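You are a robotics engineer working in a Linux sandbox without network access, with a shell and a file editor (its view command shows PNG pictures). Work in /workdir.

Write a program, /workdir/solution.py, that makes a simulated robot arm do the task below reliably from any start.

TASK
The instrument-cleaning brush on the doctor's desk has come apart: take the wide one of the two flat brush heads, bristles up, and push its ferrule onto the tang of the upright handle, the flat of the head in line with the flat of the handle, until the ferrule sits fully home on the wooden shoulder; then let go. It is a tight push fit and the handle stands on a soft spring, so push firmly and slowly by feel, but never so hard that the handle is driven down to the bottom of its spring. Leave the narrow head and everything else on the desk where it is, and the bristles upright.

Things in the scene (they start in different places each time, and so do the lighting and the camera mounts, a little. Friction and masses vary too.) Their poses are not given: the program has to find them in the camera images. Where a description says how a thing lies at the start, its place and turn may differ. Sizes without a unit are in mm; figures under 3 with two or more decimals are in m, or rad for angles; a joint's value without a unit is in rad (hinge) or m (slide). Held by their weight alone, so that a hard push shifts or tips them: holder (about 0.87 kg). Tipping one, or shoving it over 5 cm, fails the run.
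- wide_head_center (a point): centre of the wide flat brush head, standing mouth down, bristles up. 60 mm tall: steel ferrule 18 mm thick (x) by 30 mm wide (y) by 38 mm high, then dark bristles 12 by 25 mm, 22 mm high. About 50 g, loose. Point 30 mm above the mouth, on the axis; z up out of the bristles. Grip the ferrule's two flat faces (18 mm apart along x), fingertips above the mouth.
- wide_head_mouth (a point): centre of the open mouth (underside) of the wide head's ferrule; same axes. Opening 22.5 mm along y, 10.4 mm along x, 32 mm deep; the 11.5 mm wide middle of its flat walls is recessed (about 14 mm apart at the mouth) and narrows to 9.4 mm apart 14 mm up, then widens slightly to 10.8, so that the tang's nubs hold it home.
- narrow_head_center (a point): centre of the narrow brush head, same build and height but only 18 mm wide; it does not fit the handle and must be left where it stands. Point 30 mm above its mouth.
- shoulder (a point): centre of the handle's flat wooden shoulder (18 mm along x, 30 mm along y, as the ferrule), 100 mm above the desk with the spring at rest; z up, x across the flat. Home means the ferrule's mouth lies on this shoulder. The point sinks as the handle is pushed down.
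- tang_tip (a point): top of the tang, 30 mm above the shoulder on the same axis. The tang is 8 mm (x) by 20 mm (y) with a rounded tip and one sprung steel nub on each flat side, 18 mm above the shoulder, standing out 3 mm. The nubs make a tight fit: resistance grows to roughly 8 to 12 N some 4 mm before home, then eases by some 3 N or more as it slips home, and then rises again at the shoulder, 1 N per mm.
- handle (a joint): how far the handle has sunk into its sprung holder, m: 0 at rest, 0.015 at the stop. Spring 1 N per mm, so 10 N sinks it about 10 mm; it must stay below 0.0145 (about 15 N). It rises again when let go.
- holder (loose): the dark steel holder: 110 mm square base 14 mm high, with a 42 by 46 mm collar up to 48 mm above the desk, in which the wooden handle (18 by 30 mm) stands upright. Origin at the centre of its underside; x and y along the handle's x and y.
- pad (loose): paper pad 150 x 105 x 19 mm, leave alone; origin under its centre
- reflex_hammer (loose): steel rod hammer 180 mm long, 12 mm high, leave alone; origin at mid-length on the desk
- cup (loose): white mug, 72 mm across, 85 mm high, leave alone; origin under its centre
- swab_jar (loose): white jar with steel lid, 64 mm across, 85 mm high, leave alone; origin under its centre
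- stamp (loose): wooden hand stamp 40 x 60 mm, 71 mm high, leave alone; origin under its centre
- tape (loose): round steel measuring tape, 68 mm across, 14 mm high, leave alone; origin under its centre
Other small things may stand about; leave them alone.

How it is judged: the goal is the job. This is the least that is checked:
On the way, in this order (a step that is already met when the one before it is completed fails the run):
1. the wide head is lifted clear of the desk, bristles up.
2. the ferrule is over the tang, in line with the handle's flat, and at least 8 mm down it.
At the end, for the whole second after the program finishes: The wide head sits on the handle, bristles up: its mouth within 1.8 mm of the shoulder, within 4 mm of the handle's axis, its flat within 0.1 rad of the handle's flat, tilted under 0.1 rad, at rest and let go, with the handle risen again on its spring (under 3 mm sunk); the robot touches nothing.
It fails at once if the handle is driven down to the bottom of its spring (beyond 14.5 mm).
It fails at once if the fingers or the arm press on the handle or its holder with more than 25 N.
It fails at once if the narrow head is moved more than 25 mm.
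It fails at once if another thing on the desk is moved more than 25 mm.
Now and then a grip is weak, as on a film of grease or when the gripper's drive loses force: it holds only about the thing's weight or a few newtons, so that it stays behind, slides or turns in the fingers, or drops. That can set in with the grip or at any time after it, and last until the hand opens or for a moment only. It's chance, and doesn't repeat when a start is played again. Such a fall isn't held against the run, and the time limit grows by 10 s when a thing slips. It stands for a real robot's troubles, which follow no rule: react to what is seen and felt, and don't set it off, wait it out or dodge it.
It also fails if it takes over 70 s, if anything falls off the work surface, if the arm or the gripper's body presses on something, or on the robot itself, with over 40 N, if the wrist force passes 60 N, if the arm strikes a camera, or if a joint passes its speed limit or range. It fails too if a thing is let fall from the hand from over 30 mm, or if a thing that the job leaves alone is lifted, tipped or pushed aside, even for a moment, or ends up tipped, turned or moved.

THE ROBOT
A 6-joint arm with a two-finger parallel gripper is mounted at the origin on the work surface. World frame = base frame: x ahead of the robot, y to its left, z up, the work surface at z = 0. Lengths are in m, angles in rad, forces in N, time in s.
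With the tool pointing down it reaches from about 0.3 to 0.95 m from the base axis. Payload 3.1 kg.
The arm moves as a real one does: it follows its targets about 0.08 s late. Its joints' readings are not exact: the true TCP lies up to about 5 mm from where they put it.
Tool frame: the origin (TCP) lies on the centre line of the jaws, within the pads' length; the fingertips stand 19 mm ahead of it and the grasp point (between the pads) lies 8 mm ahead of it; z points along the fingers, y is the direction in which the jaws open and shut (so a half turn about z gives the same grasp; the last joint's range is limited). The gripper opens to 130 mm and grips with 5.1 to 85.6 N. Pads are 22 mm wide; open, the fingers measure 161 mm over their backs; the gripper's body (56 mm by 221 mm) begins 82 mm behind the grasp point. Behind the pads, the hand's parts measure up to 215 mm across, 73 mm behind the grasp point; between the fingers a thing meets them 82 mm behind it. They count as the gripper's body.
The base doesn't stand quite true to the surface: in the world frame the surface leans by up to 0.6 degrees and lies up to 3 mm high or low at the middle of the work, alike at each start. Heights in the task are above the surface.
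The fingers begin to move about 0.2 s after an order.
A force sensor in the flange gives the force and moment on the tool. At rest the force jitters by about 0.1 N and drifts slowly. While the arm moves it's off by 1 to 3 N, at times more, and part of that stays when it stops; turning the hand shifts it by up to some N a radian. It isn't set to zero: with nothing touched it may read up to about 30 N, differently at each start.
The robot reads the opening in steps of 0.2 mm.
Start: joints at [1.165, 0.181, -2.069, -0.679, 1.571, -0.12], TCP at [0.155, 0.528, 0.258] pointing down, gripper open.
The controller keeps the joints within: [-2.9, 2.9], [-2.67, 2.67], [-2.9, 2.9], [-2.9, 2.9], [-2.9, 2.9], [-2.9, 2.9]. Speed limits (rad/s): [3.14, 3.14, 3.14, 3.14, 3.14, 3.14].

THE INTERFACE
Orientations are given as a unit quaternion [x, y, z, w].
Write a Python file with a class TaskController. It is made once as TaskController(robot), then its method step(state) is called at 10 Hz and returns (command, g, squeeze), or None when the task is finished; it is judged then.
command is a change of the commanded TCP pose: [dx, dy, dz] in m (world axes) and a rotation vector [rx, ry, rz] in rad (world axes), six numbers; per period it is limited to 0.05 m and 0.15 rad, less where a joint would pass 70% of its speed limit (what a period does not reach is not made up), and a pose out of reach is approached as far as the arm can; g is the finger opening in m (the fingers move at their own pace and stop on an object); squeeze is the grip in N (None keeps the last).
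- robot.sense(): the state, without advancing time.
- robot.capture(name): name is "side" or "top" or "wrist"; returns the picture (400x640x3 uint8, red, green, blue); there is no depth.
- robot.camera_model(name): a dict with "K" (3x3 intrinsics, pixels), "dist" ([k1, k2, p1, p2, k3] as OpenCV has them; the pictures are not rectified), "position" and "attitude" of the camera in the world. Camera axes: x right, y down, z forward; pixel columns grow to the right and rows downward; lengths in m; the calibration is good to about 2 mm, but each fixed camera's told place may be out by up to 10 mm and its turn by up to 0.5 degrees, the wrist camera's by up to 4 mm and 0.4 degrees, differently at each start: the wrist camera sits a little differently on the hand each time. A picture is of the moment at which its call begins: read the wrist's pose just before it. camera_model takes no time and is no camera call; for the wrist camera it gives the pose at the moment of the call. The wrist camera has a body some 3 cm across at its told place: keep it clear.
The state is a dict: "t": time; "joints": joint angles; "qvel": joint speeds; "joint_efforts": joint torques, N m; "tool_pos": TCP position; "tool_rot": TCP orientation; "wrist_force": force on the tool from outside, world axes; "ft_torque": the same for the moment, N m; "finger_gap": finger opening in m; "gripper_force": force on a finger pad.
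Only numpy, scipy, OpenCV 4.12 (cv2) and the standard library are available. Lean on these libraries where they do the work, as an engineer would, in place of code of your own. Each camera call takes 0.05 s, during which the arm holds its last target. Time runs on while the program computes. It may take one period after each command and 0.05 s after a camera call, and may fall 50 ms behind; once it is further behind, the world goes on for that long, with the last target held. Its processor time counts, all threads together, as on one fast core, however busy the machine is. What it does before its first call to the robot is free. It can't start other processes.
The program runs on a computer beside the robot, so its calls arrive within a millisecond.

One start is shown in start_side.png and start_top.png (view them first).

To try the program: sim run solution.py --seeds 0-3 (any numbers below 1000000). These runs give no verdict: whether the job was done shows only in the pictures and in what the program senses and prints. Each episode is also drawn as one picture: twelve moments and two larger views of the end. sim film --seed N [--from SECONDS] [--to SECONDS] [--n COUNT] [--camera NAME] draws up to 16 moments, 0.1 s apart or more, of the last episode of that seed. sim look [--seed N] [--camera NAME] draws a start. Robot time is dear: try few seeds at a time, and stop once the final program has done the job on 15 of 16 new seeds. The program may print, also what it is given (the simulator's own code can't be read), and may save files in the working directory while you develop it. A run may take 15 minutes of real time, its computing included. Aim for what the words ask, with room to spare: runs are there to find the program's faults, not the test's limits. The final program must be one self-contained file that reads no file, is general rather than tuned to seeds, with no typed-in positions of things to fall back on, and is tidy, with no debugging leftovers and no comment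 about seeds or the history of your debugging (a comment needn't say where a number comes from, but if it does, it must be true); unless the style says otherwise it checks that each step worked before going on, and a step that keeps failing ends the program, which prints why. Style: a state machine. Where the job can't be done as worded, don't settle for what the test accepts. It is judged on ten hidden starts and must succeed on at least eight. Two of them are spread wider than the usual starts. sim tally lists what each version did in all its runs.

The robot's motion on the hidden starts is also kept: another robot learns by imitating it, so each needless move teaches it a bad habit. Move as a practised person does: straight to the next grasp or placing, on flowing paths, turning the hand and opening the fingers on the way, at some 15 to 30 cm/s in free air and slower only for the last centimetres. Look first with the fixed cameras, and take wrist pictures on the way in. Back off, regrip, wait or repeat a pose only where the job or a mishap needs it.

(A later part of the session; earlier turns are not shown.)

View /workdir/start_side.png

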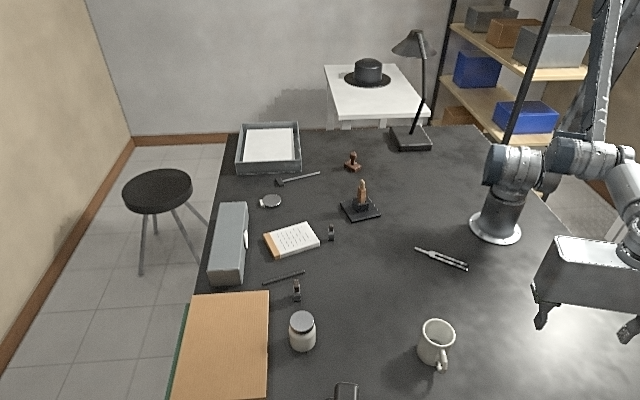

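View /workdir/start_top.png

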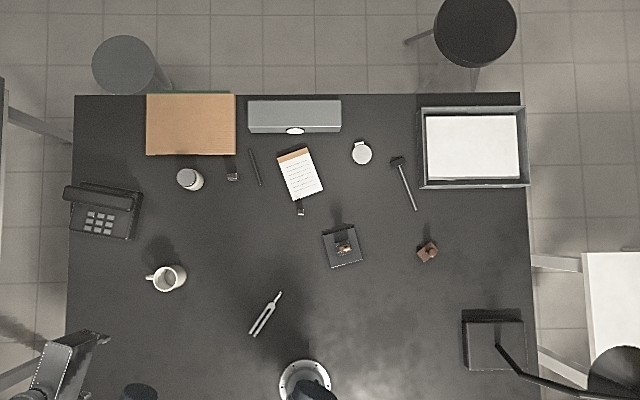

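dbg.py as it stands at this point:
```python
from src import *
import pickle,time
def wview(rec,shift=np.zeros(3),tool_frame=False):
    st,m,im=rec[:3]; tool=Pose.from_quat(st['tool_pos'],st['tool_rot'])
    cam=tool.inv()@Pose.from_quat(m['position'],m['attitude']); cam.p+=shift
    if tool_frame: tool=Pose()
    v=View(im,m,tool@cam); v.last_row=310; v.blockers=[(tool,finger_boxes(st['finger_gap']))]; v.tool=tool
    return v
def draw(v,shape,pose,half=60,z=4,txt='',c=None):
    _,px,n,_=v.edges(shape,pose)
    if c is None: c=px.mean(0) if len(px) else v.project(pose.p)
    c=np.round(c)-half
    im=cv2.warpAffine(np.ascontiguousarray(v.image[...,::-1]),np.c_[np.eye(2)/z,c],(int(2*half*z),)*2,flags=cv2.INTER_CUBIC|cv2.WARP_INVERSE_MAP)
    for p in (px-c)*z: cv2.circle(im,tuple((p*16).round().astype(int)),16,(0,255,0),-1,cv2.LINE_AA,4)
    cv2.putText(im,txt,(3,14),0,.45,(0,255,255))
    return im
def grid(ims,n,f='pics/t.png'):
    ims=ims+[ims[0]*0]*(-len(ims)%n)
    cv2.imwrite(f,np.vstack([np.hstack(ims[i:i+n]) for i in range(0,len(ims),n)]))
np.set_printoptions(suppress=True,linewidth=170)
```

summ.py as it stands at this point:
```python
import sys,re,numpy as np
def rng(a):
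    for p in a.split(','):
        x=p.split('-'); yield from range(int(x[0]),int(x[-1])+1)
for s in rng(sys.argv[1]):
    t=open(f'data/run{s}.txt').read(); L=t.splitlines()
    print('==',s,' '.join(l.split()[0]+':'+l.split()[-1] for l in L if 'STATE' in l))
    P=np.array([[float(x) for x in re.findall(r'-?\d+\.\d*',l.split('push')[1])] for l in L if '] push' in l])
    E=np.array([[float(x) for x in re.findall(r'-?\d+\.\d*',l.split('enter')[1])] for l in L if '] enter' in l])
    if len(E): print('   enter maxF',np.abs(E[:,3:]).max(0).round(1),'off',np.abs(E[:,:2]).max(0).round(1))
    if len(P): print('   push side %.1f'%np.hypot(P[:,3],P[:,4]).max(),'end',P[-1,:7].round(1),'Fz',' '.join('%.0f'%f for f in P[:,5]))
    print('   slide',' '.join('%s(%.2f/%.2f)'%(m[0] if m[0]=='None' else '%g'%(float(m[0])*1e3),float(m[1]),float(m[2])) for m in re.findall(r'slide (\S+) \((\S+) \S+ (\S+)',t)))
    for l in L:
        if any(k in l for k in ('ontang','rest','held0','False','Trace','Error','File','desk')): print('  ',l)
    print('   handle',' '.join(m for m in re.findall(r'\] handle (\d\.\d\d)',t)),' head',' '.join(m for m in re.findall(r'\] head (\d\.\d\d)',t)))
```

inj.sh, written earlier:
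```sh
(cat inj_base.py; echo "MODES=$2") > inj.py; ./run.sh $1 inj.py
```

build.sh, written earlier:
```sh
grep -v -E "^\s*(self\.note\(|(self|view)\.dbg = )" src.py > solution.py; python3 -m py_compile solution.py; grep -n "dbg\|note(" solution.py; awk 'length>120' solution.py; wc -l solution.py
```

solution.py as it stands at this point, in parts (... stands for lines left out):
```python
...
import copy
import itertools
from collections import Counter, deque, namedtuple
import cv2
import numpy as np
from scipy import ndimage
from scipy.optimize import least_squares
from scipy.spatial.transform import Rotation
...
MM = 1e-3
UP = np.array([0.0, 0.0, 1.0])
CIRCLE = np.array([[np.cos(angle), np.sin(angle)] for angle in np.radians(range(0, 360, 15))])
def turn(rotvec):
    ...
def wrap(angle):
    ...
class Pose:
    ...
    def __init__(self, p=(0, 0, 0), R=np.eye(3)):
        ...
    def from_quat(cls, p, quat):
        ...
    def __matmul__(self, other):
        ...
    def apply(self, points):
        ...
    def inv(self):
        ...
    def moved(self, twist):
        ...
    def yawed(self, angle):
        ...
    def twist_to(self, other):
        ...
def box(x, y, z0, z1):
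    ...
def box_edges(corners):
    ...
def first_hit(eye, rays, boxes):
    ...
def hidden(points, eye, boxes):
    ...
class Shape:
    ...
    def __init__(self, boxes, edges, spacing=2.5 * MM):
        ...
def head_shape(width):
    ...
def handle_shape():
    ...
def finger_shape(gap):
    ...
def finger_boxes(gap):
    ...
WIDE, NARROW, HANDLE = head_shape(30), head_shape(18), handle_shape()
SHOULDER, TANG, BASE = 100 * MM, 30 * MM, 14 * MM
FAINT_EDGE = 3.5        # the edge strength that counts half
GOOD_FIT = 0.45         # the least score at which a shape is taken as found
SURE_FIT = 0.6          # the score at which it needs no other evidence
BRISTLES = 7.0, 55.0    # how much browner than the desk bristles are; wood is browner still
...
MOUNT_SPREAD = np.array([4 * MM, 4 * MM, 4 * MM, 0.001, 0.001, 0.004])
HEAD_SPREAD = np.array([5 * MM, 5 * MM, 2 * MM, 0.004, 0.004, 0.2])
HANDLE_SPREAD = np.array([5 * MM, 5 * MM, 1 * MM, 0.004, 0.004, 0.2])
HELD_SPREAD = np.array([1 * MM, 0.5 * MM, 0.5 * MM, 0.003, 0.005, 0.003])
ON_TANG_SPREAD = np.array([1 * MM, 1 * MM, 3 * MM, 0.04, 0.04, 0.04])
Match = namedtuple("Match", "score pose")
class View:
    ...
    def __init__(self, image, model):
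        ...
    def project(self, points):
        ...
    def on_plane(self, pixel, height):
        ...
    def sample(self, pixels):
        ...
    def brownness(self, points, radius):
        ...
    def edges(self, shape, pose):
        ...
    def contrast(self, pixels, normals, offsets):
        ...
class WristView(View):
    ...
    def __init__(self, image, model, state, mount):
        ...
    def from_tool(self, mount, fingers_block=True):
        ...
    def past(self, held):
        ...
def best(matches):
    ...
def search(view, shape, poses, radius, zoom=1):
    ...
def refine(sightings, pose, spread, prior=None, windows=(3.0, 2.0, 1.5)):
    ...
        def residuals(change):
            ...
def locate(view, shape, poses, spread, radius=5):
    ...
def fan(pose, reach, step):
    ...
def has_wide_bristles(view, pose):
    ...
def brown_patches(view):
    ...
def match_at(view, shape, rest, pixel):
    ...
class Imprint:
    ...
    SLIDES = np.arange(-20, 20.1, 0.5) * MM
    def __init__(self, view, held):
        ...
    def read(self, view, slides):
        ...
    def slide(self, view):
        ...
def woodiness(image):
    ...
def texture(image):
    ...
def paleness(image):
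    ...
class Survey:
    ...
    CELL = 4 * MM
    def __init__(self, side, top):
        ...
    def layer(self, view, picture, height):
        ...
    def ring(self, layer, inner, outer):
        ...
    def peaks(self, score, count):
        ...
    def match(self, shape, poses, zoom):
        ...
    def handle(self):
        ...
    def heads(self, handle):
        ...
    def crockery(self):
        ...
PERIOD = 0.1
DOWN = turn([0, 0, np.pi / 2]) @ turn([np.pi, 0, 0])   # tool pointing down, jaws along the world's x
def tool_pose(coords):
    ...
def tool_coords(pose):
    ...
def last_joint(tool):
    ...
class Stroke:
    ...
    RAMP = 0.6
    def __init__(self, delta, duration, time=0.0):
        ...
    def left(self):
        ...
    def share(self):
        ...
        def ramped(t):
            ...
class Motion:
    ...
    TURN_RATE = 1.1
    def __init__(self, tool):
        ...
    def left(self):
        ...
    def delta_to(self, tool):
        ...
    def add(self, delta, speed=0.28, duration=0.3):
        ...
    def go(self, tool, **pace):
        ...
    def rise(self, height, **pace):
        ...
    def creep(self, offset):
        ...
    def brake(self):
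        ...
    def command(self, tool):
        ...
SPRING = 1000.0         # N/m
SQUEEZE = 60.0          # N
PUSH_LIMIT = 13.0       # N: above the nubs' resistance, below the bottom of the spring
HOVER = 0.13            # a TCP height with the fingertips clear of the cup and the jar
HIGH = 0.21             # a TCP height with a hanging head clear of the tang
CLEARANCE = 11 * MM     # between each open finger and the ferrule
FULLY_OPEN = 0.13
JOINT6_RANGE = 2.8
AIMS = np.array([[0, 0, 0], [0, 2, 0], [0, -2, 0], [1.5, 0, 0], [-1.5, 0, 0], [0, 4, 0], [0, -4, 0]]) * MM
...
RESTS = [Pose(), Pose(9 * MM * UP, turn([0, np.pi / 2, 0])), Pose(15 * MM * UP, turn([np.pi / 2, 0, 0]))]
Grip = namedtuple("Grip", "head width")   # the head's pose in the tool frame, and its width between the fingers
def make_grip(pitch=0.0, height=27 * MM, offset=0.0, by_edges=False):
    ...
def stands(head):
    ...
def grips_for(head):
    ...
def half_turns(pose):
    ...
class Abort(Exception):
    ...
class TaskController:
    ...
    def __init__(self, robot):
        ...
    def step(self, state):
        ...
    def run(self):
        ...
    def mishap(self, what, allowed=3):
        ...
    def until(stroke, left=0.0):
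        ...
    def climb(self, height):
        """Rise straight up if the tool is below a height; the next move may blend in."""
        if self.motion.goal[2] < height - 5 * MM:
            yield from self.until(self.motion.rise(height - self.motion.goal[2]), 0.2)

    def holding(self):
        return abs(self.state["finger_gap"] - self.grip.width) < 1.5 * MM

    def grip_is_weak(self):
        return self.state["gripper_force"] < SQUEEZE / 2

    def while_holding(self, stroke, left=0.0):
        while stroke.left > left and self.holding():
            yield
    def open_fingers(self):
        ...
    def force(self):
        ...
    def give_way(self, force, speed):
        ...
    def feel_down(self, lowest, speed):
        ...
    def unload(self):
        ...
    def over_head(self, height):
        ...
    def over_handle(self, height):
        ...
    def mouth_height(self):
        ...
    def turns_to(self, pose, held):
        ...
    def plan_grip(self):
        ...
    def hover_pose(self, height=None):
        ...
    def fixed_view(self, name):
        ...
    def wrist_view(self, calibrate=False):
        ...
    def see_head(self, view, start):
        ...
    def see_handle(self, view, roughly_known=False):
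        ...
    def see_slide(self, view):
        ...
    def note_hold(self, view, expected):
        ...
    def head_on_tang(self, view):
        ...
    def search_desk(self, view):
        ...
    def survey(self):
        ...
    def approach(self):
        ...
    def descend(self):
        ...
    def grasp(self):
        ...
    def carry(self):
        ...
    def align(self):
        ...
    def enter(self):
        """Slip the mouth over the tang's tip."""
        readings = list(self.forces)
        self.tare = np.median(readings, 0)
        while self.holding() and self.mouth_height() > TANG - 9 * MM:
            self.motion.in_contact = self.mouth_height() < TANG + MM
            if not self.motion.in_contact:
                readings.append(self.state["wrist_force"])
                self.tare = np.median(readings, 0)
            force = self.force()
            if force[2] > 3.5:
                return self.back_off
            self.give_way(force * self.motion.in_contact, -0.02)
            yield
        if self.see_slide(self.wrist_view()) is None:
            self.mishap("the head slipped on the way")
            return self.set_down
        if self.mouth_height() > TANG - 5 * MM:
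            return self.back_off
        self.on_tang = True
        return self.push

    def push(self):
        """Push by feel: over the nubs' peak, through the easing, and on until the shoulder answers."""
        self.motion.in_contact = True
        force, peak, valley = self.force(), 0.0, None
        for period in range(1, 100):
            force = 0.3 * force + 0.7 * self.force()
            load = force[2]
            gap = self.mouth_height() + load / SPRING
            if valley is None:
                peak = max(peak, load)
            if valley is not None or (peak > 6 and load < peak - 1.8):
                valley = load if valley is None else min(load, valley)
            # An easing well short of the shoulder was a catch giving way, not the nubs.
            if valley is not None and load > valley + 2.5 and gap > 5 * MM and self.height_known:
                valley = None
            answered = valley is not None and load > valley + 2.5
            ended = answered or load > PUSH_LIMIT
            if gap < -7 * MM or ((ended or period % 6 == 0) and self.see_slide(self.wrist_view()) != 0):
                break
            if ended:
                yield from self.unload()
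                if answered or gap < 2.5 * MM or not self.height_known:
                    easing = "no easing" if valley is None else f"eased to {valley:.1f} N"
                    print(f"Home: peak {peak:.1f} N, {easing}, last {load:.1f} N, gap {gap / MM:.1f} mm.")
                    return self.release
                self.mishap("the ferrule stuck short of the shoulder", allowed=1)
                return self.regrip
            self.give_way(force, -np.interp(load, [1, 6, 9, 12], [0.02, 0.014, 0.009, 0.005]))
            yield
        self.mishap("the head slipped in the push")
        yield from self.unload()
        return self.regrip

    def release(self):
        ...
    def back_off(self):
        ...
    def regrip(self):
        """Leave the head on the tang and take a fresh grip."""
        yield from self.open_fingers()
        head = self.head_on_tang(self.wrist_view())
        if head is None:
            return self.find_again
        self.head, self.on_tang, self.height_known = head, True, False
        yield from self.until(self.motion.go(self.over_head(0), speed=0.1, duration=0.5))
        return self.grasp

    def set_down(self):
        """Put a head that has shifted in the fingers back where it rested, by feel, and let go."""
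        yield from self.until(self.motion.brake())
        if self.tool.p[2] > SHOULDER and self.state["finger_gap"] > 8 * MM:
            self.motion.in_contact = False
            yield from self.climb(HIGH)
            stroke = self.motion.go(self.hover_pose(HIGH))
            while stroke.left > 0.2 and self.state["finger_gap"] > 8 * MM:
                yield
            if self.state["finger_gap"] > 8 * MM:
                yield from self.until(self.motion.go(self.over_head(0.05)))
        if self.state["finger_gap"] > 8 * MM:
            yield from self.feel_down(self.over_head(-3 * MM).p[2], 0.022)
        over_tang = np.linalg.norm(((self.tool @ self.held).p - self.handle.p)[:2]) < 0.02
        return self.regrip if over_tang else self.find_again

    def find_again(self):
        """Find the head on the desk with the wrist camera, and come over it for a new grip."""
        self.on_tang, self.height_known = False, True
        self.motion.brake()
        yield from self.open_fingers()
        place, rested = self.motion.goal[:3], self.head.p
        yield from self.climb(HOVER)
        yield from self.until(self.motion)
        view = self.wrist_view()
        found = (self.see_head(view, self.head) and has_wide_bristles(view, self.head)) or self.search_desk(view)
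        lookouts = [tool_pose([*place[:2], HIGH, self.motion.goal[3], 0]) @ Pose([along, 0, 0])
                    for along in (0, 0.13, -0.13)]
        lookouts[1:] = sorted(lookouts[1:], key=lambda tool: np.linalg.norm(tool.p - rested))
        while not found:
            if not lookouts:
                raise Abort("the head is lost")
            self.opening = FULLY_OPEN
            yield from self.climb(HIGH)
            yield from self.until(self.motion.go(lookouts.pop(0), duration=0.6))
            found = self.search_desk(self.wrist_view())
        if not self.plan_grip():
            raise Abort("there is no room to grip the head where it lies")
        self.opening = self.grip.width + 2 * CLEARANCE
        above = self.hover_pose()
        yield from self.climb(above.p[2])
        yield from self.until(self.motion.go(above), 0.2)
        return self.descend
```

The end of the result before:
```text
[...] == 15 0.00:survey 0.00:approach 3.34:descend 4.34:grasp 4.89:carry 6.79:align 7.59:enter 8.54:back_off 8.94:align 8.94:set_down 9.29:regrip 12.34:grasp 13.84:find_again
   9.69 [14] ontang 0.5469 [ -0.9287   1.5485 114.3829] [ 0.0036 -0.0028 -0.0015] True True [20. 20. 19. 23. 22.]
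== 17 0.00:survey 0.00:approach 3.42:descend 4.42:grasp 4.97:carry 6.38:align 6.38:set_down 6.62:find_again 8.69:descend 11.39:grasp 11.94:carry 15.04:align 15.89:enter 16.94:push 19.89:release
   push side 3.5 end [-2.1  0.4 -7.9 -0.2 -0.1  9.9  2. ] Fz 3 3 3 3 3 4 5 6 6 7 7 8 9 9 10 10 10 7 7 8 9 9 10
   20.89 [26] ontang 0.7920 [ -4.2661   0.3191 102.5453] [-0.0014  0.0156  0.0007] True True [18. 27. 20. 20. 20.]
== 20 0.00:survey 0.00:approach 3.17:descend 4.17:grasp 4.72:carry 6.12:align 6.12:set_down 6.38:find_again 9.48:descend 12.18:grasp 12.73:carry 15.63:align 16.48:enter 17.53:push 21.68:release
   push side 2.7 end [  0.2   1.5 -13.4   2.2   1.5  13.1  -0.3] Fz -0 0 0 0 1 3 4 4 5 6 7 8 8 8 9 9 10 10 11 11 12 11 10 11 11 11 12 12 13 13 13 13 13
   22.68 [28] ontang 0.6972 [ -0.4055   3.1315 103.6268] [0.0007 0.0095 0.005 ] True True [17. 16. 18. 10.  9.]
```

```bash
cd /workdir; grep -v " enter \[" data/run15.txt | tail -n +14 | cut -c1-170 | head -24; python3 - <<'E'
from dbg import *
d=pickle.load(open('data/run15.pkl','rb'));f0=d['trace'][0][0]['wrist_force']
for st,o,c in d['trace'][::2]:
    if 7.5<st['t']<14: print('%.2f'%st['t'],(st['tool_pos']*1e3).round(1),(st['wrist_force']-f0).round(1),round(st['finger_gap'],4),tool_coords(Pose.from_quat(st['tool_pos'],st['tool_rot']))[3:].round(2))
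grid([d['pics'][i][2][...,::-1] for i in (12,13,14,15)],2)
E
```

View /workdir/pics/t.png

```text
5.24 [9] slide 0.0000 (0.8949 0.0000 0.4592 -0.0015)
6.79 [9] STATE align
6.79 [10] slide 0.0000 (0.4315 0.0005 0.2233 0.0190)
6.79 [10] handle 0.6254 [ 503.3503 -194.6106   99.6776] -0.5429
7.24 [11] slide 0.0000 (0.8171 0.0005 0.5048 0.0015)
7.24 [11] handle 0.7751 [ 502.7525 -192.7281   99.4276] -0.5418
7.59 [12] slide 0.0000 (0.9020 0.0005 0.5714 0.0015)
7.59 [12] handle 0.8084 [ 502.6463 -192.6441   99.6393] -0.5485
7.59 [12] STATE enter
8.54 [12] STATE back_off
8.94 [12] STATE align
8.94 [13] slide None (0.9020 0.0005 0.5714 0.0015)
8.94 [13] STATE set_down
9.29 [13] STATE regrip
9.69 [14] ontang 0.5469 [ -0.9287   1.5485 114.3829] [ 0.0036 -0.0028 -0.0015] True True [20. 20. 19. 23. 22.]
12.34 [14] STATE grasp
13.84 [14] STATE find_again
14.24 [15] head 0.2609 [ 500.5898 -195.9847   -0.0188] -0.5740 False [74. 69. 42. -0. -2.] [ 501.2213 -193.9757  148.501 ] 0.0370
14.24 [15] desk [338.4879 242.587 ] (0.5328 0.5338 0.5506) 0.5378 [ 462.6592 -255.7125   29.    ] [0. 1. 0.] False [57. 65. 67. 68. 69.]
15.50 [16] desk [335.1486 218.0649] (0.5267 0.5613 0.5207) 0.5614 [ 468.4963 -256.439    23.    ] [-1.  0.  0.] False [-1. 29. 36. 40. 42.]
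15.50 [16] desk [346.0692 291.5737] (0.4459 0.0000 0.5021) 0.4898 [ 442.501  -324.0063   15.    ] [0. 1. 0.] True [12. 14. 15. 15. 15.]
18.53 [18] desk [350.0236  49.3381] (0.5019 0.5304 0.4546) 0.4544 [ 468.6173 -185.1926   23.    ] [-1.  0.  0.] True [34. 31. 32. 32. 28.]
18.53 [18] desk [285.8566 272.709 ] (0.3890 0.4510 0.3970) 0.4531 [ 320.7579 -389.7465    9.    ] [-1.  0.  0.] False [62. 57. 52. 53. 56.]
7.74 [ 503.3 -192.9  172.7] [-0.1 -0.7  0.3] 0.0178 [-0.54 -0.  ]
7.94 [ 502.9 -192.5  168.6] [-0.4 -0.5 -0.2] 0.0178 [-0.55 -0.  ]
8.14 [ 503.  -192.4  164.7] [ 0.1 -0.4  0.9] 0.0194 [-0.55 -0.  ]
8.34 [ 502.9 -192.3  160.5] [-0.1 -0.3  0.4] 0.0194 [-0.55 -0.  ]
8.54 [ 503.2 -192.4  157. ] [-1.  -0.5  3.9] 0.0175 [-0.55 -0.  ]
8.74 [ 501.2 -191.6  158.3] [ 1.5 -1.  -1.1] 0.0185 [-0.55 -0.  ]
8.94 [ 502.4 -191.7  174.9] [ 0.5 -0.5 -0.6] 0.0122 [-0.55 -0.  ]
9.19 [ 503.4 -191.6  190.2] [ 0.2 -0.3  1.6] 0.0117 [-0.55 -0.  ]
9.39 [ 503.1 -190.2  197.9] [-0.3  0.1 -1.4] 0.0005 [-0.55  0.  ]
9.59 [ 502.8 -189.6  210.9] [-0.7 -1.5 -0.6] 0.019 [-0.52 -0.  ]
9.84 [ 500.7 -171.2  210.6] [-0.1 -0.7  0.3] 0.0398 [-0.39 -0.  ]
10.04 [ 497.5 -145.9  209.6] [0.4 0.1 0.9] 0.04 [-0.21 -0.  ]
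10.24 [ 495.3 -125.7  206.1] [-0.5 -0.1  1. ] 0.04 [-0.06  0.  ]
10.44 [ 493.5 -113.7  201.8] [-0.9  0.1  0.7] 0.04 [0.03 0.  ]
10.64 [ 491.7 -103.   195.2] [-0.7  0.1  0.4] 0.04 [0.11 0.  ]
10.84 [489.6 -94.5 187.6] [-0.8  0.2  1.3] 0.04 [0.17 0.  ]
11.04 [489.7 -95.7 180.8] [-1.2  0.8  0.3] 0.04 [0.15 0.  ]
11.24 [ 489.7 -109.4  173.2] [-0.7  1.1  0.8] 0.04 [0.05 0.  ]
11.44 [ 492.2 -128.2  167.2] [-0.3 -0.1  0.6] 0.04 [-0.09  0.  ]
11.64 [ 495.  -147.2  161.4] [-0.3  0.3  0.9] 0.04 [-0.23  0.  ]
11.84 [ 497.8 -165.7  155.6] [0.  1.1 1.3] 0.04 [-0.37  0.  ]
12.04 [ 501.6 -180.1  151.7] [1.7 6.2 6. ] 0.04 [-0.48  0.01]
12.24 [ 503.6 -188.1  150.2] [3.9 5.2 7. ] 0.04 [-0.54  0.01]
12.44 [ 503.5 -189.5  149.7] [3.6 6.5 7.5] 0.04 [-0.55  0.01]
12.64 [ 504.2 -191.2  150.5] [6.7 0.8 4.4] 0.0215 [-0.55  0.  ]
12.84 [ 502.5 -192.   149. ] [0.8 4.1 2.7] 0.0005 [-0.56  0.  ]
13.04 [ 502.4 -192.1  149. ] [1.  5.2 3.2] 0.0005 [-0.56  0.  ]
13.24 [ 502.4 -192.1  149. ] [1.4 5.8 2.7] 0.0005 [-0.56  0.  ]
13.44 [ 502.4 -192.1  149. ] [1.1 5.3 2.8] 0.0005 [-0.56  0.  ]
13.64 [ 502.4 -192.1  149. ] [1.1 5.5 3.1] 0.0005 [-0.56  0.  ]
13.84 [ 502.4 -192.1  149. ] [1.1 5.3 3.3] 0.0005 [-0.56  0.  ]
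```

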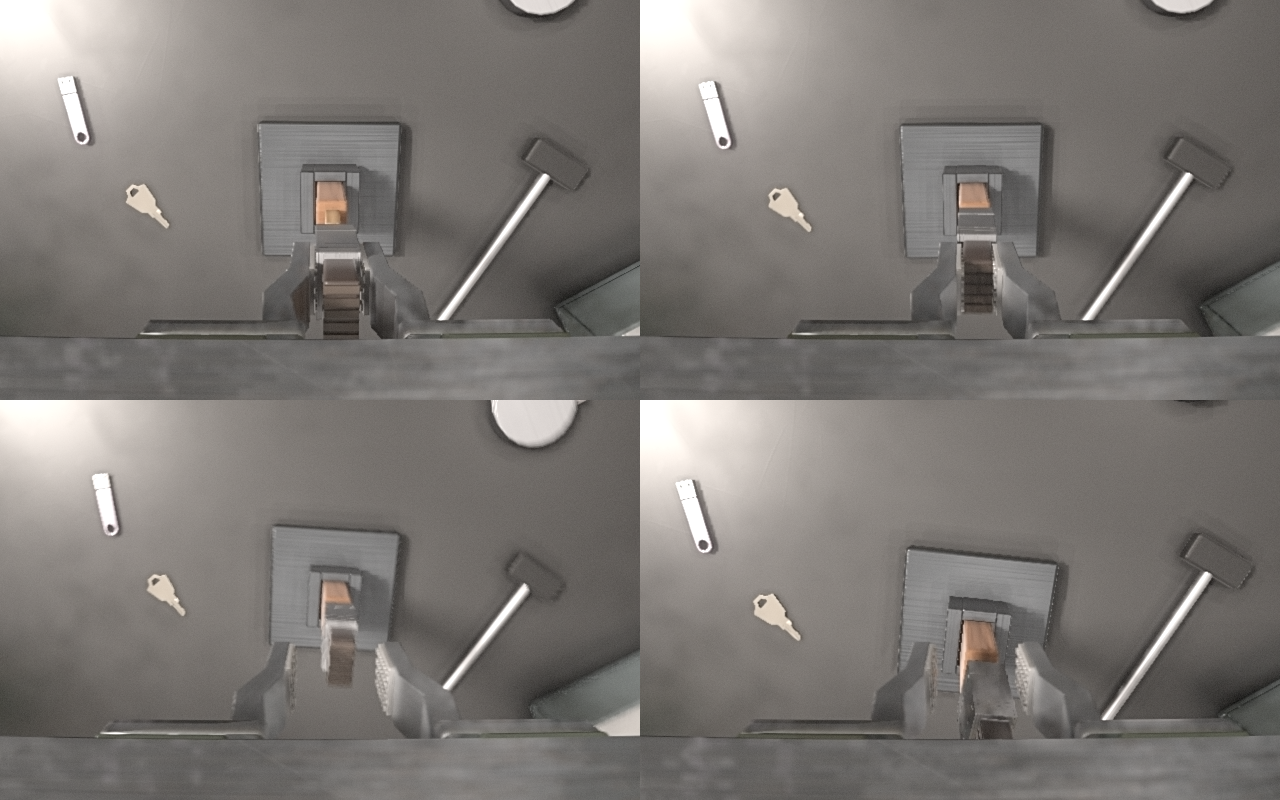

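```bash
cd /workdir; python3 - <<'E'
s=open('src.py').read()
def rep(a,b):
    global s
    assert a in s,a
    s=s.replace(a,b)
a=s.index("    def set_down"); b=s.index("    def find_again")
s=s[:a]+'''    def set_down(self):
        """Put a head that has shifted in the fingers back where it rested, unless it has landed on the tang."""
        yield from self.until(self.motion.brake())
        over_tang = np.linalg.norm(((self.tool @ self.held).p - self.handle.p)[:2]) < 0.02
        if over_tang and (self.empty() or self.head_on_tang(self.wrist_view())):
            return self.regrip
        if self.tool.p[2] > SHOULDER:
            self.motion.in_contact = False
            for via, left in ((Pose(np.r_[self.tool.p[:2], HIGH], self.tool.R), 0.2),
                              (self.hover_pose(HIGH), 0.2), (self.over_head(0.05), 0.0)):
                stroke = self.motion.go(via) if not self.empty() else self.motion.brake()
                while stroke.left > left and not self.empty():
                    yield
        if self.empty():
            yield from self.until(self.motion.brake())
            return self.regrip if over_tang else self.find_again
        yield from self.feel_down(self.over_head(-3 * MM).p[2], 0.022)
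        return self.find_again

'''+s[b:]
rep("                stroke = self.motion.go(via) if not self.empty() else self.motion.brake()\n","                stroke = self.motion.go(via)\n")
rep('''    def grip_is_weak(self):''','''    def empty(self):
        return self.state["finger_gap"] < 8 * MM

    def grip_is_weak(self):''')
rep('''        yield from self.until(self.motion.go(self.over_head(0), speed=0.1, duration=0.5))
''','''        yield from self.until(self.motion.go(self.hover_pose(self.motion.goal[2]), speed=0.1), 0.2)
        yield from self.until(self.motion.go(self.over_head(0), speed=0.1))
''')
rep('''            if force[2] > 3.5:
                return self.back_off
''','''            if force[2] > 3.5:
                break
''')
rep("        if self.mouth_height() > TANG - 5 * MM:\n","        if self.mouth_height() + self.force()[2] / SPRING > TANG - 5 * MM:\n")
rep("load < peak - 1.8","load < peak - 1.5")
rep('''            ended = answered or load > PUSH_LIMIT
''','''            closed_up = self.height_known and gap < 1.5 * MM
            ended = answered or load > PUSH_LIMIT - (1.2 if closed_up else 0)
''')
open('src.py','w').write(s)
E
sh build.sh; ./inj.sh 15 "[('align',0.9)]"; ./inj.sh 18,19 "[('align',0.3)]"; python3 summ.py 15,18,19 | grep -E "==|push|ontang|slide"; sed -n '/^class TaskController/,$p' solution.py
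```

```text
1148 solution.py
seed 15: ran (27.03 s, 0.28 s of it while the program computed)
  peaks : {'wrist_N': 13.78, 'joint_speed': 0.38}
    INJ align 0.9
    8.6 s: the mouth missed the tang
    10.8 s: the mouth missed the tang
    12.9 s: the mouth missed the tang
    15.1 s: the mouth missed the tang
    20.8 s: the ferrule stuck short of the shoulder
    Home: peak 13.3 N, no easing, last 13.3 N, gap 5.5 mm.
    The head sits on the handle.
1 run
seed 18: ran (14.49 s, 0.29 s of it while the program computed)
  peaks : {'wrist_N': 9.11, 'joint_speed': 0.28}
    INJ align 0.3
    7.3 s: the head slipped on the way
    Home: peak 7.6 N, eased to 5.4 N, last 8.6 N, gap 3.0 mm.
    The head sits on the handle.
seed 19: ran (14.88 s, 0.28 s of it while the program computed)
  peaks : {'wrist_N': 11.16, 'joint_speed': 0.49}
    INJ align 0.3
    7.0 s: the head slipped on the way
    Home: peak 11.2 N, eased to 7.1 N, last 10.4 N, gap 6.1 mm.
    The head sits on the handle.
2 run
== 15 0.00:survey 0.00:approach 3.33:descend 4.33:grasp 4.88:carry 6.88:align 7.68:enter 8.63:back_off 9.08:align 9.88:enter 10.83:back_off 11.28:align 12.08:enter 12.93:back_off 13.38:align 14.18:enter 15.13:back_off 15.58:align 16.38:enter 17.43:push 20.83:regrip 21.58:grasp 22.43:push 24.68:release
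   push side 3.3 end [ 0.8 -1.1 -7.8 -1.7  0.8 13.3  5.5] Fz 4 5 6 7 7 8 9 9 9 9 10 10 10 11 11 9 9 10 10 11 11 12 13 13 13 14 0 2 3 4 6 8 9 9 10 11 11 11 12 12 13 13
   slide 0(0.89/0.41) 0(0.49/0.22) 0(0.85/0.55) 0(0.89/0.64) 0(0.27/0.41) 0(0.86/0.83) 0(0.98/0.93) 0(0.99/0.93) 0(1.00/0.92) 0(1.00/0.93) 0(1.00/0.92) 0(1.00/0.92) 0(0.91/0.90) 0(0.98/0.89) 0(0.99/0.90) 0(1.00/0.91) 0(0.99/0.91) 0(1.00/0.92) 0(1.00/0.92) 0(1.00/0.93) 0(0.99/0.91) 0(1.00/0.92) 0(1.00/0.91) 0(0.98/0.92) 0(0.98/0.92) 0(0.99/0.92) 0(0.99/0.48) 0(0.99/0.49) 0(1.00/0.50)
   21.13 [35] ontang 0.6210 [  0.1124  -1.2165 105.7155] [-0.0015  0.0006  0.0012] True True [19. 26. 24.]
   25.68 [40] ontang 0.8029 [ -0.1951  -1.1532 109.1516] [-0.0126 -0.0056 -0.0024] True True [20. 19. 17. 21. 21.]
== 18 0.00:survey 0.00:approach 2.99:descend 3.99:grasp 4.54:carry 6.34:align 7.14:enter 7.29:set_down 7.54:regrip 8.84:grasp 9.89:push 12.14:release
   push side 2.4 end [ 0.1 -0.5 -5.6 -1.6  0.4  8.6  3. ] Fz -0 0 1 2 3 4 5 6 6 7 7 7 8 7 5 6 7 9
   slide 0(0.97/0.49) 0(0.94/0.43) 0(0.96/0.46) -18.5(0.05/0.51) None(0.05/0.51) 0(0.74/0.48) 0(0.95/0.50) 0(0.98/0.47)
   7.54 [13] ontang 0.6752 [  0.5889  -1.0376 121.906 ] [ 0.1832 -0.0007  0.0122] True False [3. 4.]
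   7.89 [14] ontang 0.7356 [ -0.617   -0.1182 118.6   ] [-0.2137 -0.0031  0.0025] True True [33. 29. 36. 36. 34.]
   13.14 [19] ontang 0.8135 [ -0.4697   0.2668 106.5844] [-0.0118 -0.0033  0.0032] True True [23. 21. 22. 25. 25.]
== 19 0.00:survey 0.00:approach 2.78:descend 3.78:grasp 4.33:carry 6.23:align 7.03:set_down 7.28:regrip 8.48:grasp 9.53:push 12.53:release
   push side 3.0 end [ 0.1 -1.8 -4.3 -1.2  0.2 10.4  6.1] Fz 0 0 1 3 4 4 6 6 7 8 8 9 9 9 10 10 11 11 11 11 7 8 9 10
   slide 0(0.93/0.37) 0(0.53/0.39) 0(0.82/0.64) None(-0.05/0.24) 0(0.82/0.45) 0(0.91/0.52) 0(0.94/0.54) 0(0.89/0.48)
   7.28 [12] ontang 0.6488 [  1.0227  -0.2753 117.7897] [ 0.0042 -0.0036  0.0011] True False [ 3.  8. 18. 17. 22.]
   7.63 [13] ontang 0.7168 [ -0.0678  -1.7467 119.5669] [-0.1882  0.0096 -0.0111] True True [28. 29. 24. 28. 22.]
   13.53 [19] ontang 0.7097 [ -1.0616  -0.9029 102.297 ] [ 0.0171  0.01   -0.0054] True True [29. 28. 19. 16. 15.]
class TaskController:
    """A state machine. Each state is a generator that yields once per period and returns the next state."""

    def __init__(self, robot):
        self.robot = robot
        self.state = self.tool = self.motion = None
        self.opening = FULLY_OPEN
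        self.forces = deque(maxlen=3)
        self.tare = None
        self.mount = np.zeros(3)            # the wrist camera's offset from its told place
        self.finger_views = deque(maxlen=3)
        self.handle = self.head = None      # poses in the world; the head's is where it last rested
        self.ground = 0.0                   # the height of the head's origin where it rests
        self.candidates, self.bystanders = [], []
        self.crockery = None
        self.grip = self.held = self.imprint = None
        self.aim = AIMS[0]
        self.on_tang = False
        self.height_known = True            # whether the mouth's height in the hand is known to a millimetre
        self.mishaps = Counter()
        self.machine = self.run()

    def step(self, state):
        self.state = state
        self.tool = Pose.from_quat(state["tool_pos"], state["tool_rot"])
        self.motion = self.motion or Motion(self.tool)
        self.forces.append(state["wrist_force"])
        if next(self.machine, "finished") == "finished":
            return None
        return self.motion.command(self.tool), self.opening, SQUEEZE

    def run(self):
        state = self.survey
        try:
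            while state:
                state = yield from state()
        except Abort as reason:
            print(f"Giving up in state '{state.__name__}': {reason}.")
            yield from self.until(self.motion.brake())

    def mishap(self, what, allowed=3):
        print(f"{self.state['t']:.1f} s: {what}")
        self.mishaps[what] += 1
        if self.mishaps[what] > allowed:
            raise Abort(f"{what}, {self.mishaps[what]} times")
        return self.mishaps[what]

    # ---- Moving and feeling

    @staticmethod
    def until(stroke, left=0.0):
        while stroke.left > left:
            yield

    def climb(self, height):
        """Rise straight up if the tool is below a height; the next move may blend in."""
        if self.motion.goal[2] < height - 5 * MM:
            yield from self.until(self.motion.rise(height - self.motion.goal[2]), 0.2)

    def holding(self):
        return abs(self.state["finger_gap"] - self.grip.width) < 1.5 * MM

    def empty(self):
        return self.state["finger_gap"] < 8 * MM

    def grip_is_weak(self):
        return self.state["gripper_force"] < SQUEEZE / 2

    def while_holding(self, stroke, left=0.0):
        while stroke.left > left and self.holding():
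            yield

    def open_fingers(self):
        self.opening = self.grip.width + 2 * CLEARANCE
        for _ in range(15):
            yield
            if self.state["finger_gap"] > self.grip.width + CLEARANCE:
                self.motion.in_contact = False
                return
        raise Abort("the fingers do not open")

    def force(self):
        return self.state["wrist_force"] - self.tare

    def give_way(self, force, speed):
        """Move up or down for one period, yielding to sideways force."""
        sideways = force[:2] - force[:2].clip(-0.7, 0.7)
        self.motion.creep(np.r_[(0.12 * MM * sideways).clip(-0.5 * MM, 0.5 * MM), speed * PERIOD])

    def feel_down(self, lowest, speed):
        """Creep down to a height, or until something is felt; then come just clear of it."""
        self.tare = np.median(self.forces, 0)
        while self.motion.goal[2] > lowest:
            self.motion.creep(-speed * PERIOD * UP)
            yield
            if self.force()[2] > 3:
                yield from self.until(self.motion.rise(self.tool.p[2] + 1.5 * MM - self.motion.goal[2]))
                return

    def unload(self):
        """Rise until the handle is back up on its spring."""
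        for _ in range(20):
            force = self.force()
            if force[2] < 3:
                return
            self.give_way(force, np.interp(force[2], [3, 8], [0.012, 0.028]))
            yield

    # ---- Planning

    def over_head(self, height):
        return Pose(height * UP) @ self.head @ self.grip.head.inv()

    def over_handle(self, height):
        """The tool pose that holds the mouth at a height above the shoulder."""
        return self.handle @ Pose(self.aim + (SHOULDER + height) * UP) @ self.held.inv()

    def mouth_height(self):
        """Of the held head, above the shoulder's place of rest."""
        return (self.tool @ self.held).p[2] - self.handle.p[2] - SHOULDER

    def turns_to(self, pose, held):
        """The half turns of a head's pose that the hand can take it to, the nearer one first."""
        tools = [(option @ held.inv(), option) for option in half_turns(pose)]
        tools.sort(key=lambda entry: abs(self.motion.delta_to(entry[0])[3]))
        return [option for tool, option in tools if tool.R[2, 2] < 0 and abs(last_joint(tool)) < JOINT6_RANGE]

    def plan_grip(self):
        """Choose a grip at which the gripper's body is clear of everything tall; tells if there is one."""
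        tall = [self.crockery, self.handle.apply(np.outer([0.05, 0.07, 0.09, 0.11, 0.13], UP))]
        tall += [[other.p + 0.06 * UP] for other in self.bystanders]
        for grip in grips_for(self.head):
            for head in self.turns_to(self.head, grip.head):
                x, y, z = (grip.head @ head.inv()).apply(np.vstack(tall)).T
                if not np.any((np.abs(x) < 0.048) & (np.abs(y) < 0.13) & (z < -0.058)):
                    self.head, self.grip = head, grip
                    return True
        return False

    def hover_pose(self, height=None):
        """The tool pose straight above the grip: by default higher if the handle stands near the way there."""
        tool = self.head @ self.grip.head.inv()
        way = np.linspace(self.tool.p[:2], tool.p[:2], 30)
        near = np.linalg.norm(way - self.handle.p[:2], axis=1).min() < 0.1
        tool.p[2] = height or HOVER + 0.045 * near
        return tool

    # ---- Looking

    def fixed_view(self, name):
        model = self.robot.camera_model(name)
        return View(self.robot.capture(name), model)

    def wrist_view(self, calibrate=False):
        """A wrist picture; the fingers in it can serve to find where the camera really sits."""
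        state, model = self.robot.sense(), self.robot.camera_model("wrist")
        view = WristView(self.robot.capture("wrist"), model, state, self.mount)
        if calibrate:
            local, shape = view.from_tool(np.zeros(3), fingers_block=False), finger_shape(view.gap)
            start = Pose(-self.mount)
            if not self.finger_views:
                start = best(search(local, shape, [Pose(z * MM * UP) for z in range(-4, 5, 2)], 14)).pose
            self.finger_views.append((local, shape))
            fit = refine(self.finger_views, start, MOUNT_SPREAD, Pose())
            self.mount = -fit.pose.p
            view.camera = view.tool @ Pose(self.mount) @ view.told
        return view

    def see_head(self, view, start):
        """Fit the resting head near a starting pose; tells whether it is there."""
        start = Pose(np.r_[start.p[:2], self.ground], start.R)
        fit = locate(view, WIDE, fan(start, 7, 3.5), HEAD_SPREAD, radius=8)
        if fit.score > GOOD_FIT:
            self.head = Pose(fit.pose.p, start.R).yawed(start.twist_to(fit.pose)[5])
        return fit.score > GOOD_FIT

    def see_handle(self, view, roughly_known=False):
        """Fit the holder and handle past the held head; tells whether they are there."""
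        view, start = view.past(self.held), Pose(self.handle.p * [1, 1, 0], self.handle.R)
        if roughly_known:
            start = best(search(view, HANDLE, fan(start, 12, 3), 26)).pose
        fit = locate(view, HANDLE, fan(start, 3, 1.5), HANDLE_SPREAD)
        if fit.score > GOOD_FIT:
            foot = fit.pose.apply(SHOULDER * UP) - SHOULDER * UP
            self.handle = Pose(foot, start.R).yawed(start.twist_to(fit.pose)[5])
        return fit.score > GOOD_FIT

    def see_slide(self, view):
        """Update the head's pose in the hand; returns how far it has slid, or None if it has turned or gone."""
        slide = self.imprint.slide(view.from_tool(self.mount)) if self.holding() else None
        if slide:
            self.held, self.height_known = self.held @ Pose(slide * UP), False
        return slide

    def note_hold(self, view, expected):
        """Measure the head's pose in the hand and take its imprint."""
        view = view.from_tool(self.mount)
        self.held = Pose(refine([(view, WIDE)], expected, HELD_SPREAD, windows=(1.5,)).pose.p, expected.R)
        self.imprint = Imprint(view, self.held)

    def head_on_tang(self, view):
        """The pose of the head if it is on the tang, home or not. Only partly on, it may lean."""
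        poses = [self.handle @ Pose((SHOULDER + gap * MM) * UP, turn([lean, 0, 0]))
                 for gap in range(0, 25, 3) for lean in ((0,) if gap < 15 else (-0.2, -0.1, 0, 0.1, 0.2))]
        fit = locate(view, WIDE, poses, ON_TANG_SPREAD, radius=4)
        found = fit.score > SURE_FIT or (fit.score > GOOD_FIT and has_wide_bristles(view, fit.pose))
        return fit.pose if found else None

    def search_desk(self, view):
        """Look for the head near the hand, standing or fallen; tells whether it is there."""
        finds = []
        for pixel in brown_patches(view):
            place = view.on_plane(pixel, 0.055)
            if np.linalg.norm((place - view.tool.p)[:2]) > 0.25 or any(
                    np.linalg.norm((place - other.p)[:2]) < 0.025 for other in self.bystanders):
                continue
            on_holder = np.abs(self.handle.inv().apply(view.on_plane(pixel, 0.02))[:2]).max() < 0.055
            rests = [Pose(BASE * on_holder * UP) @ rest for rest in RESTS]
            matches = [match_at(view, WIDE, rest, pixel) for rest in rests]
            score, pose = best(matches)
            rival = match_at(view, NARROW, rests[0 if stands(pose) else 1], pixel)
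            if score > max(GOOD_FIT + 0.1, rival.score - 0.05) and has_wide_bristles(view, pose):
                finds.append(Match(2 * score - rival.score, pose))
        if not finds:
            return False
        start = best(finds).pose
        self.ground = start.p[2]
        return self.see_head(view, start)

    # ---- States

    def survey(self):
        """Find the handle and the likeliest heads with the fixed cameras."""
        desk = Survey(self.fixed_view("side"), self.fixed_view("top"))
        score, self.handle = desk.handle()
        if score < GOOD_FIT:
            self.mishap("the fixed cameras do not see the handle")
            yield
            return self.survey
        self.candidates, self.crockery = desk.heads(self.handle), desk.crockery()
        self.bystanders = self.candidates[1:2]
        self.wrist_view(calibrate=True)
        return self.approach

    def approach(self):
        """Fly to the next candidate and make sure on the way in that it is the wide head."""
        if not self.candidates:
            raise Abort("the wide head is not found")
        surveyed = self.head = self.candidates.pop(0)
        self.bystanders = [other for other in self.bystanders if other is not surveyed]
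        if not self.plan_grip():
            self.grip = make_grip()
        above = self.hover_pose()
        yield from self.climb(above.p[2])
        stroke = self.motion.go(above)
        yield from self.until(stroke, 0.8)
        self.opening = self.grip.width + 2 * CLEARANCE
        for left in (0.5, 0.2, 0.0):
            yield from self.until(stroke, left)
            view = self.wrist_view()
            if view.edges(WIDE, self.head)[3] > 0.9 or left == 0:
                start = best(search(view, WIDE, fan(surveyed, 86, 7.5), 32)).pose
                if self.see_head(view, start) and has_wide_bristles(view, self.head):
                    break
            yield
        else:
            self.mishap("this is not the wide head", allowed=5)
            self.bystanders.append(surveyed)
            return self.approach
        # The top camera is about as far off at the handle as it proved to be here.
        self.handle.p[:2] += (self.head.p - surveyed.p)[:2]
        if not self.plan_grip():
            raise Abort("there is no room to grip the head")
        yield from self.until(self.motion.go(self.hover_pose(above.p[2]), duration=0.5), 0.4)
        yield from self.until(stroke, 0.3)
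        return self.descend

    def descend(self):
        """Lower the fingers about the head, correcting from wrist pictures; at a fallen one, end by feel."""
        self.tare = np.median(self.forces, 0)
        short = 0.0 if stands(self.head) else 15 * MM
        stroke = self.motion.go(self.over_head(short), speed=0.2, duration=0.9)
        seen = False
        for left, calibrate in ((0.65, False), (0.45, not self.mishaps)):
            yield from self.until(stroke, left)
            seen |= self.see_head(self.wrist_view(calibrate), self.head)
            self.motion.go(self.over_head(short), duration=0.4)
            yield
        while self.motion.left > 0.1:
            if not seen or self.force()[2] > 15:
                self.mishap("the way down to the head is not clear", allowed=2)
                return self.find_again
            yield
        if short:
            yield from self.until(self.motion)
            yield from self.feel_down(self.over_head(0).p[2], 0.012)
        return self.grasp

    def grasp(self):
        """Close on the ferrule and note how it sits in the hand."""
        self.opening = 0.0
        if not self.on_tang:
            self.see_head(self.wrist_view(), self.head)
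        for _ in range(15):
            if self.state["finger_gap"] > self.grip.width + CLEARANCE:
                self.tare = np.median(self.forces, 0)
            else:
                self.motion.in_contact = True
            steady = self.holding()
            yield
            if steady and self.holding():
                break
        else:
            self.mishap("the fingers missed the ferrule")
            return self.find_again
        if self.grip_is_weak():
            self.mishap("the grip is weak")
            yield from self.open_fingers()
            return self.grasp
        seen = self.tool.inv() @ self.head
        centred = Pose(np.r_[seen.p[0], self.grip.head.p[1], seen.p[2]], self.grip.head.R)
        self.note_hold(self.wrist_view(), centred)
        if not self.on_tang:
            return self.carry
        upright = Pose((tool_pose(self.motion.goal) @ self.held).p, self.handle.R)
        yield from self.until(self.motion.go(upright @ self.held.inv()))
        return self.push

    def carry(self):
        """Lift the head and bring it over the tang in one arc."""
        self.motion.in_contact = False
        fallen = not stands(self.head)
        self.handle = self.turns_to(self.handle, self.held)[0]
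        lift = self.motion.rise(self.over_handle(TANG + 30 * MM).p[2] - self.motion.goal[2])
        yield from self.while_holding(lift, lift.duration - 0.3)
        slide = self.see_slide(self.wrist_view())
        if slide is None or slide < -2 * MM or self.grip_is_weak():
            self.mishap("the grip does not hold in the lift")
            return self.set_down
        if fallen:
            yield from self.while_holding(lift, 0.3)
        stroke = self.motion.go(self.over_handle(TANG + 30 * MM), duration=1.1)
        yield from self.while_holding(stroke, 0.3)
        if fallen and self.holding():
            self.note_hold(self.wrist_view(), self.held)   # stood up, it reflects other things
        return self.align

    def align(self):
        """Line the mouth up with the tang from pictures that show both."""
        for first, duration, left in ((True, 0.8, 0.4), (False, 0.4, 0.1), (False, 0.3, 0.3)):
            view = self.wrist_view()
            if self.see_slide(view) is None:
                self.mishap("the head slipped on the way")
                return self.set_down
            if not self.see_handle(view, roughly_known=first):
                self.mishap("the wrist camera does not see the handle")
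                yield from self.until(self.motion.go(self.over_handle(TANG + 30 * MM)))
                return self.align
            self.motion.go(self.over_handle(TANG + 8 * MM), duration=duration)
            yield from self.while_holding(self.motion, left)
        return self.enter

    def enter(self):
        """Slip the mouth over the tang's tip."""
        readings = list(self.forces)
        self.tare = np.median(readings, 0)
        while self.holding() and self.mouth_height() > TANG - 9 * MM:
            self.motion.in_contact = self.mouth_height() < TANG + MM
            if not self.motion.in_contact:
                readings.append(self.state["wrist_force"])
                self.tare = np.median(readings, 0)
            force = self.force()
            if force[2] > 3.5:
                break
            self.give_way(force * self.motion.in_contact, -0.02)
            yield
        if self.see_slide(self.wrist_view()) is None:
            self.mishap("the head slipped on the way")
            return self.set_down
        if self.mouth_height() + self.force()[2] / SPRING > TANG - 5 * MM:
            return self.back_off
        self.on_tang = True
        return self.push

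    def push(self):
        """Push by feel: over the nubs' peak, through the easing, and on until the shoulder answers."""
        self.motion.in_contact = True
        force, peak, valley = self.force(), 0.0, None
        for period in range(1, 100):
            force = 0.3 * force + 0.7 * self.force()
            load = force[2]
            gap = self.mouth_height() + load / SPRING
            if valley is None:
                peak = max(peak, load)
            if valley is not None or (peak > 6 and load < peak - 1.5):
                valley = load if valley is None else min(load, valley)
            # An easing well short of the shoulder was a catch giving way, not the nubs.
            if valley is not None and load > valley + 2.5 and gap > 5 * MM and self.height_known:
                valley = None
            answered = valley is not None and load > valley + 2.5
            closed_up = self.height_known and gap < 1.5 * MM
            ended = answered or load > PUSH_LIMIT - (1.2 if closed_up else 0)
            if gap < -7 * MM or ((ended or period % 6 == 0) and self.see_slide(self.wrist_view()) != 0):
                break
            if ended:
                yield from self.unload()
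                if answered or gap < 2.5 * MM or not self.height_known:
                    easing = "no easing" if valley is None else f"eased to {valley:.1f} N"
                    print(f"Home: peak {peak:.1f} N, {easing}, last {load:.1f} N, gap {gap / MM:.1f} mm.")
                    return self.release
                self.mishap("the ferrule stuck short of the shoulder", allowed=1)
                return self.regrip
            self.give_way(force, -np.interp(load, [1, 6, 9, 12], [0.02, 0.014, 0.009, 0.005]))
            yield
        self.mishap("the head slipped in the push")
        yield from self.unload()
        return self.regrip

    def release(self):
        """Let go, rise clear and see that the head has stayed on."""
        yield from self.open_fingers()
        yield from self.until(self.motion.rise(0.06, speed=0.2))
        head = self.head_on_tang(self.wrist_view())
        if head is None or head.p[2] > self.handle.p[2] + SHOULDER + 14 * MM:
            self.mishap("the head is not seen seated", allowed=1)
            return self.regrip
        print("The head sits on the handle.")
        return None

    def back_off(self):
        """Lift off the tang's tip and aim a little to one side."""
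        self.aim = AIMS[self.mishap("the mouth missed the tang", allowed=len(AIMS)) - 1]
        yield from self.until(self.motion.rise(15 * MM), 0.1)
        self.motion.in_contact = False
        yield from self.until(self.motion.go(self.over_handle(TANG + 20 * MM)), 0.1)
        return self.align

    def regrip(self):
        """Leave the head on the tang and take a fresh grip."""
        yield from self.open_fingers()
        head = self.head_on_tang(self.wrist_view())
        if head is None:
            return self.find_again
        self.head, self.on_tang, self.height_known = head, True, False
        yield from self.until(self.motion.go(self.hover_pose(self.motion.goal[2]), speed=0.1), 0.2)
        yield from self.until(self.motion.go(self.over_head(0), speed=0.1))
        return self.grasp

    def set_down(self):
        """Put a head that has shifted in the fingers back where it rested, unless it has landed on the tang."""
        yield from self.until(self.motion.brake())
        over_tang = np.linalg.norm(((self.tool @ self.held).p - self.handle.p)[:2]) < 0.02
        if over_tang and (self.empty() or self.head_on_tang(self.wrist_view())):
            return self.regrip
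        if self.tool.p[2] > SHOULDER:
            self.motion.in_contact = False
            for via, left in ((Pose(np.r_[self.tool.p[:2], HIGH], self.tool.R), 0.2),
                              (self.hover_pose(HIGH), 0.2), (self.over_head(0.05), 0.0)):
                stroke = self.motion.go(via)
                while stroke.left > left and not self.empty():
                    yield
        if self.empty():
            yield from self.until(self.motion.brake())
            return self.regrip if over_tang else self.find_again
        yield from self.feel_down(self.over_head(-3 * MM).p[2], 0.022)
        return self.find_again

    def find_again(self):
        """Find the head on the desk with the wrist camera, and come over it for a new grip."""
        self.on_tang, self.height_known = False, True
        self.motion.brake()
        yield from self.open_fingers()
        place, rested = self.motion.goal[:3], self.head.p
        yield from self.climb(HOVER)
        yield from self.until(self.motion)
        view = self.wrist_view()
        found = (self.see_head(view, self.head) and has_wide_bristles(view, self.head)) or self.search_desk(view)
        lookouts = [tool_pose([*place[:2], HIGH, self.motion.goal[3], 0]) @ Pose([along, 0, 0])
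                    for along in (0, 0.13, -0.13)]
        lookouts[1:] = sorted(lookouts[1:], key=lambda tool: np.linalg.norm(tool.p - rested))
        while not found:
            if not lookouts:
                raise Abort("the head is lost")
            self.opening = FULLY_OPEN
            yield from self.climb(HIGH)
            yield from self.until(self.motion.go(lookouts.pop(0), duration=0.6))
            found = self.search_desk(self.wrist_view())
        if not self.plan_grip():
            raise Abort("there is no room to grip the head where it lies")
        self.opening = self.grip.width + 2 * CLEARANCE
        above = self.hover_pose()
        yield from self.climb(above.p[2])
        yield from self.until(self.motion.go(above), 0.2)
        return self.descend
```

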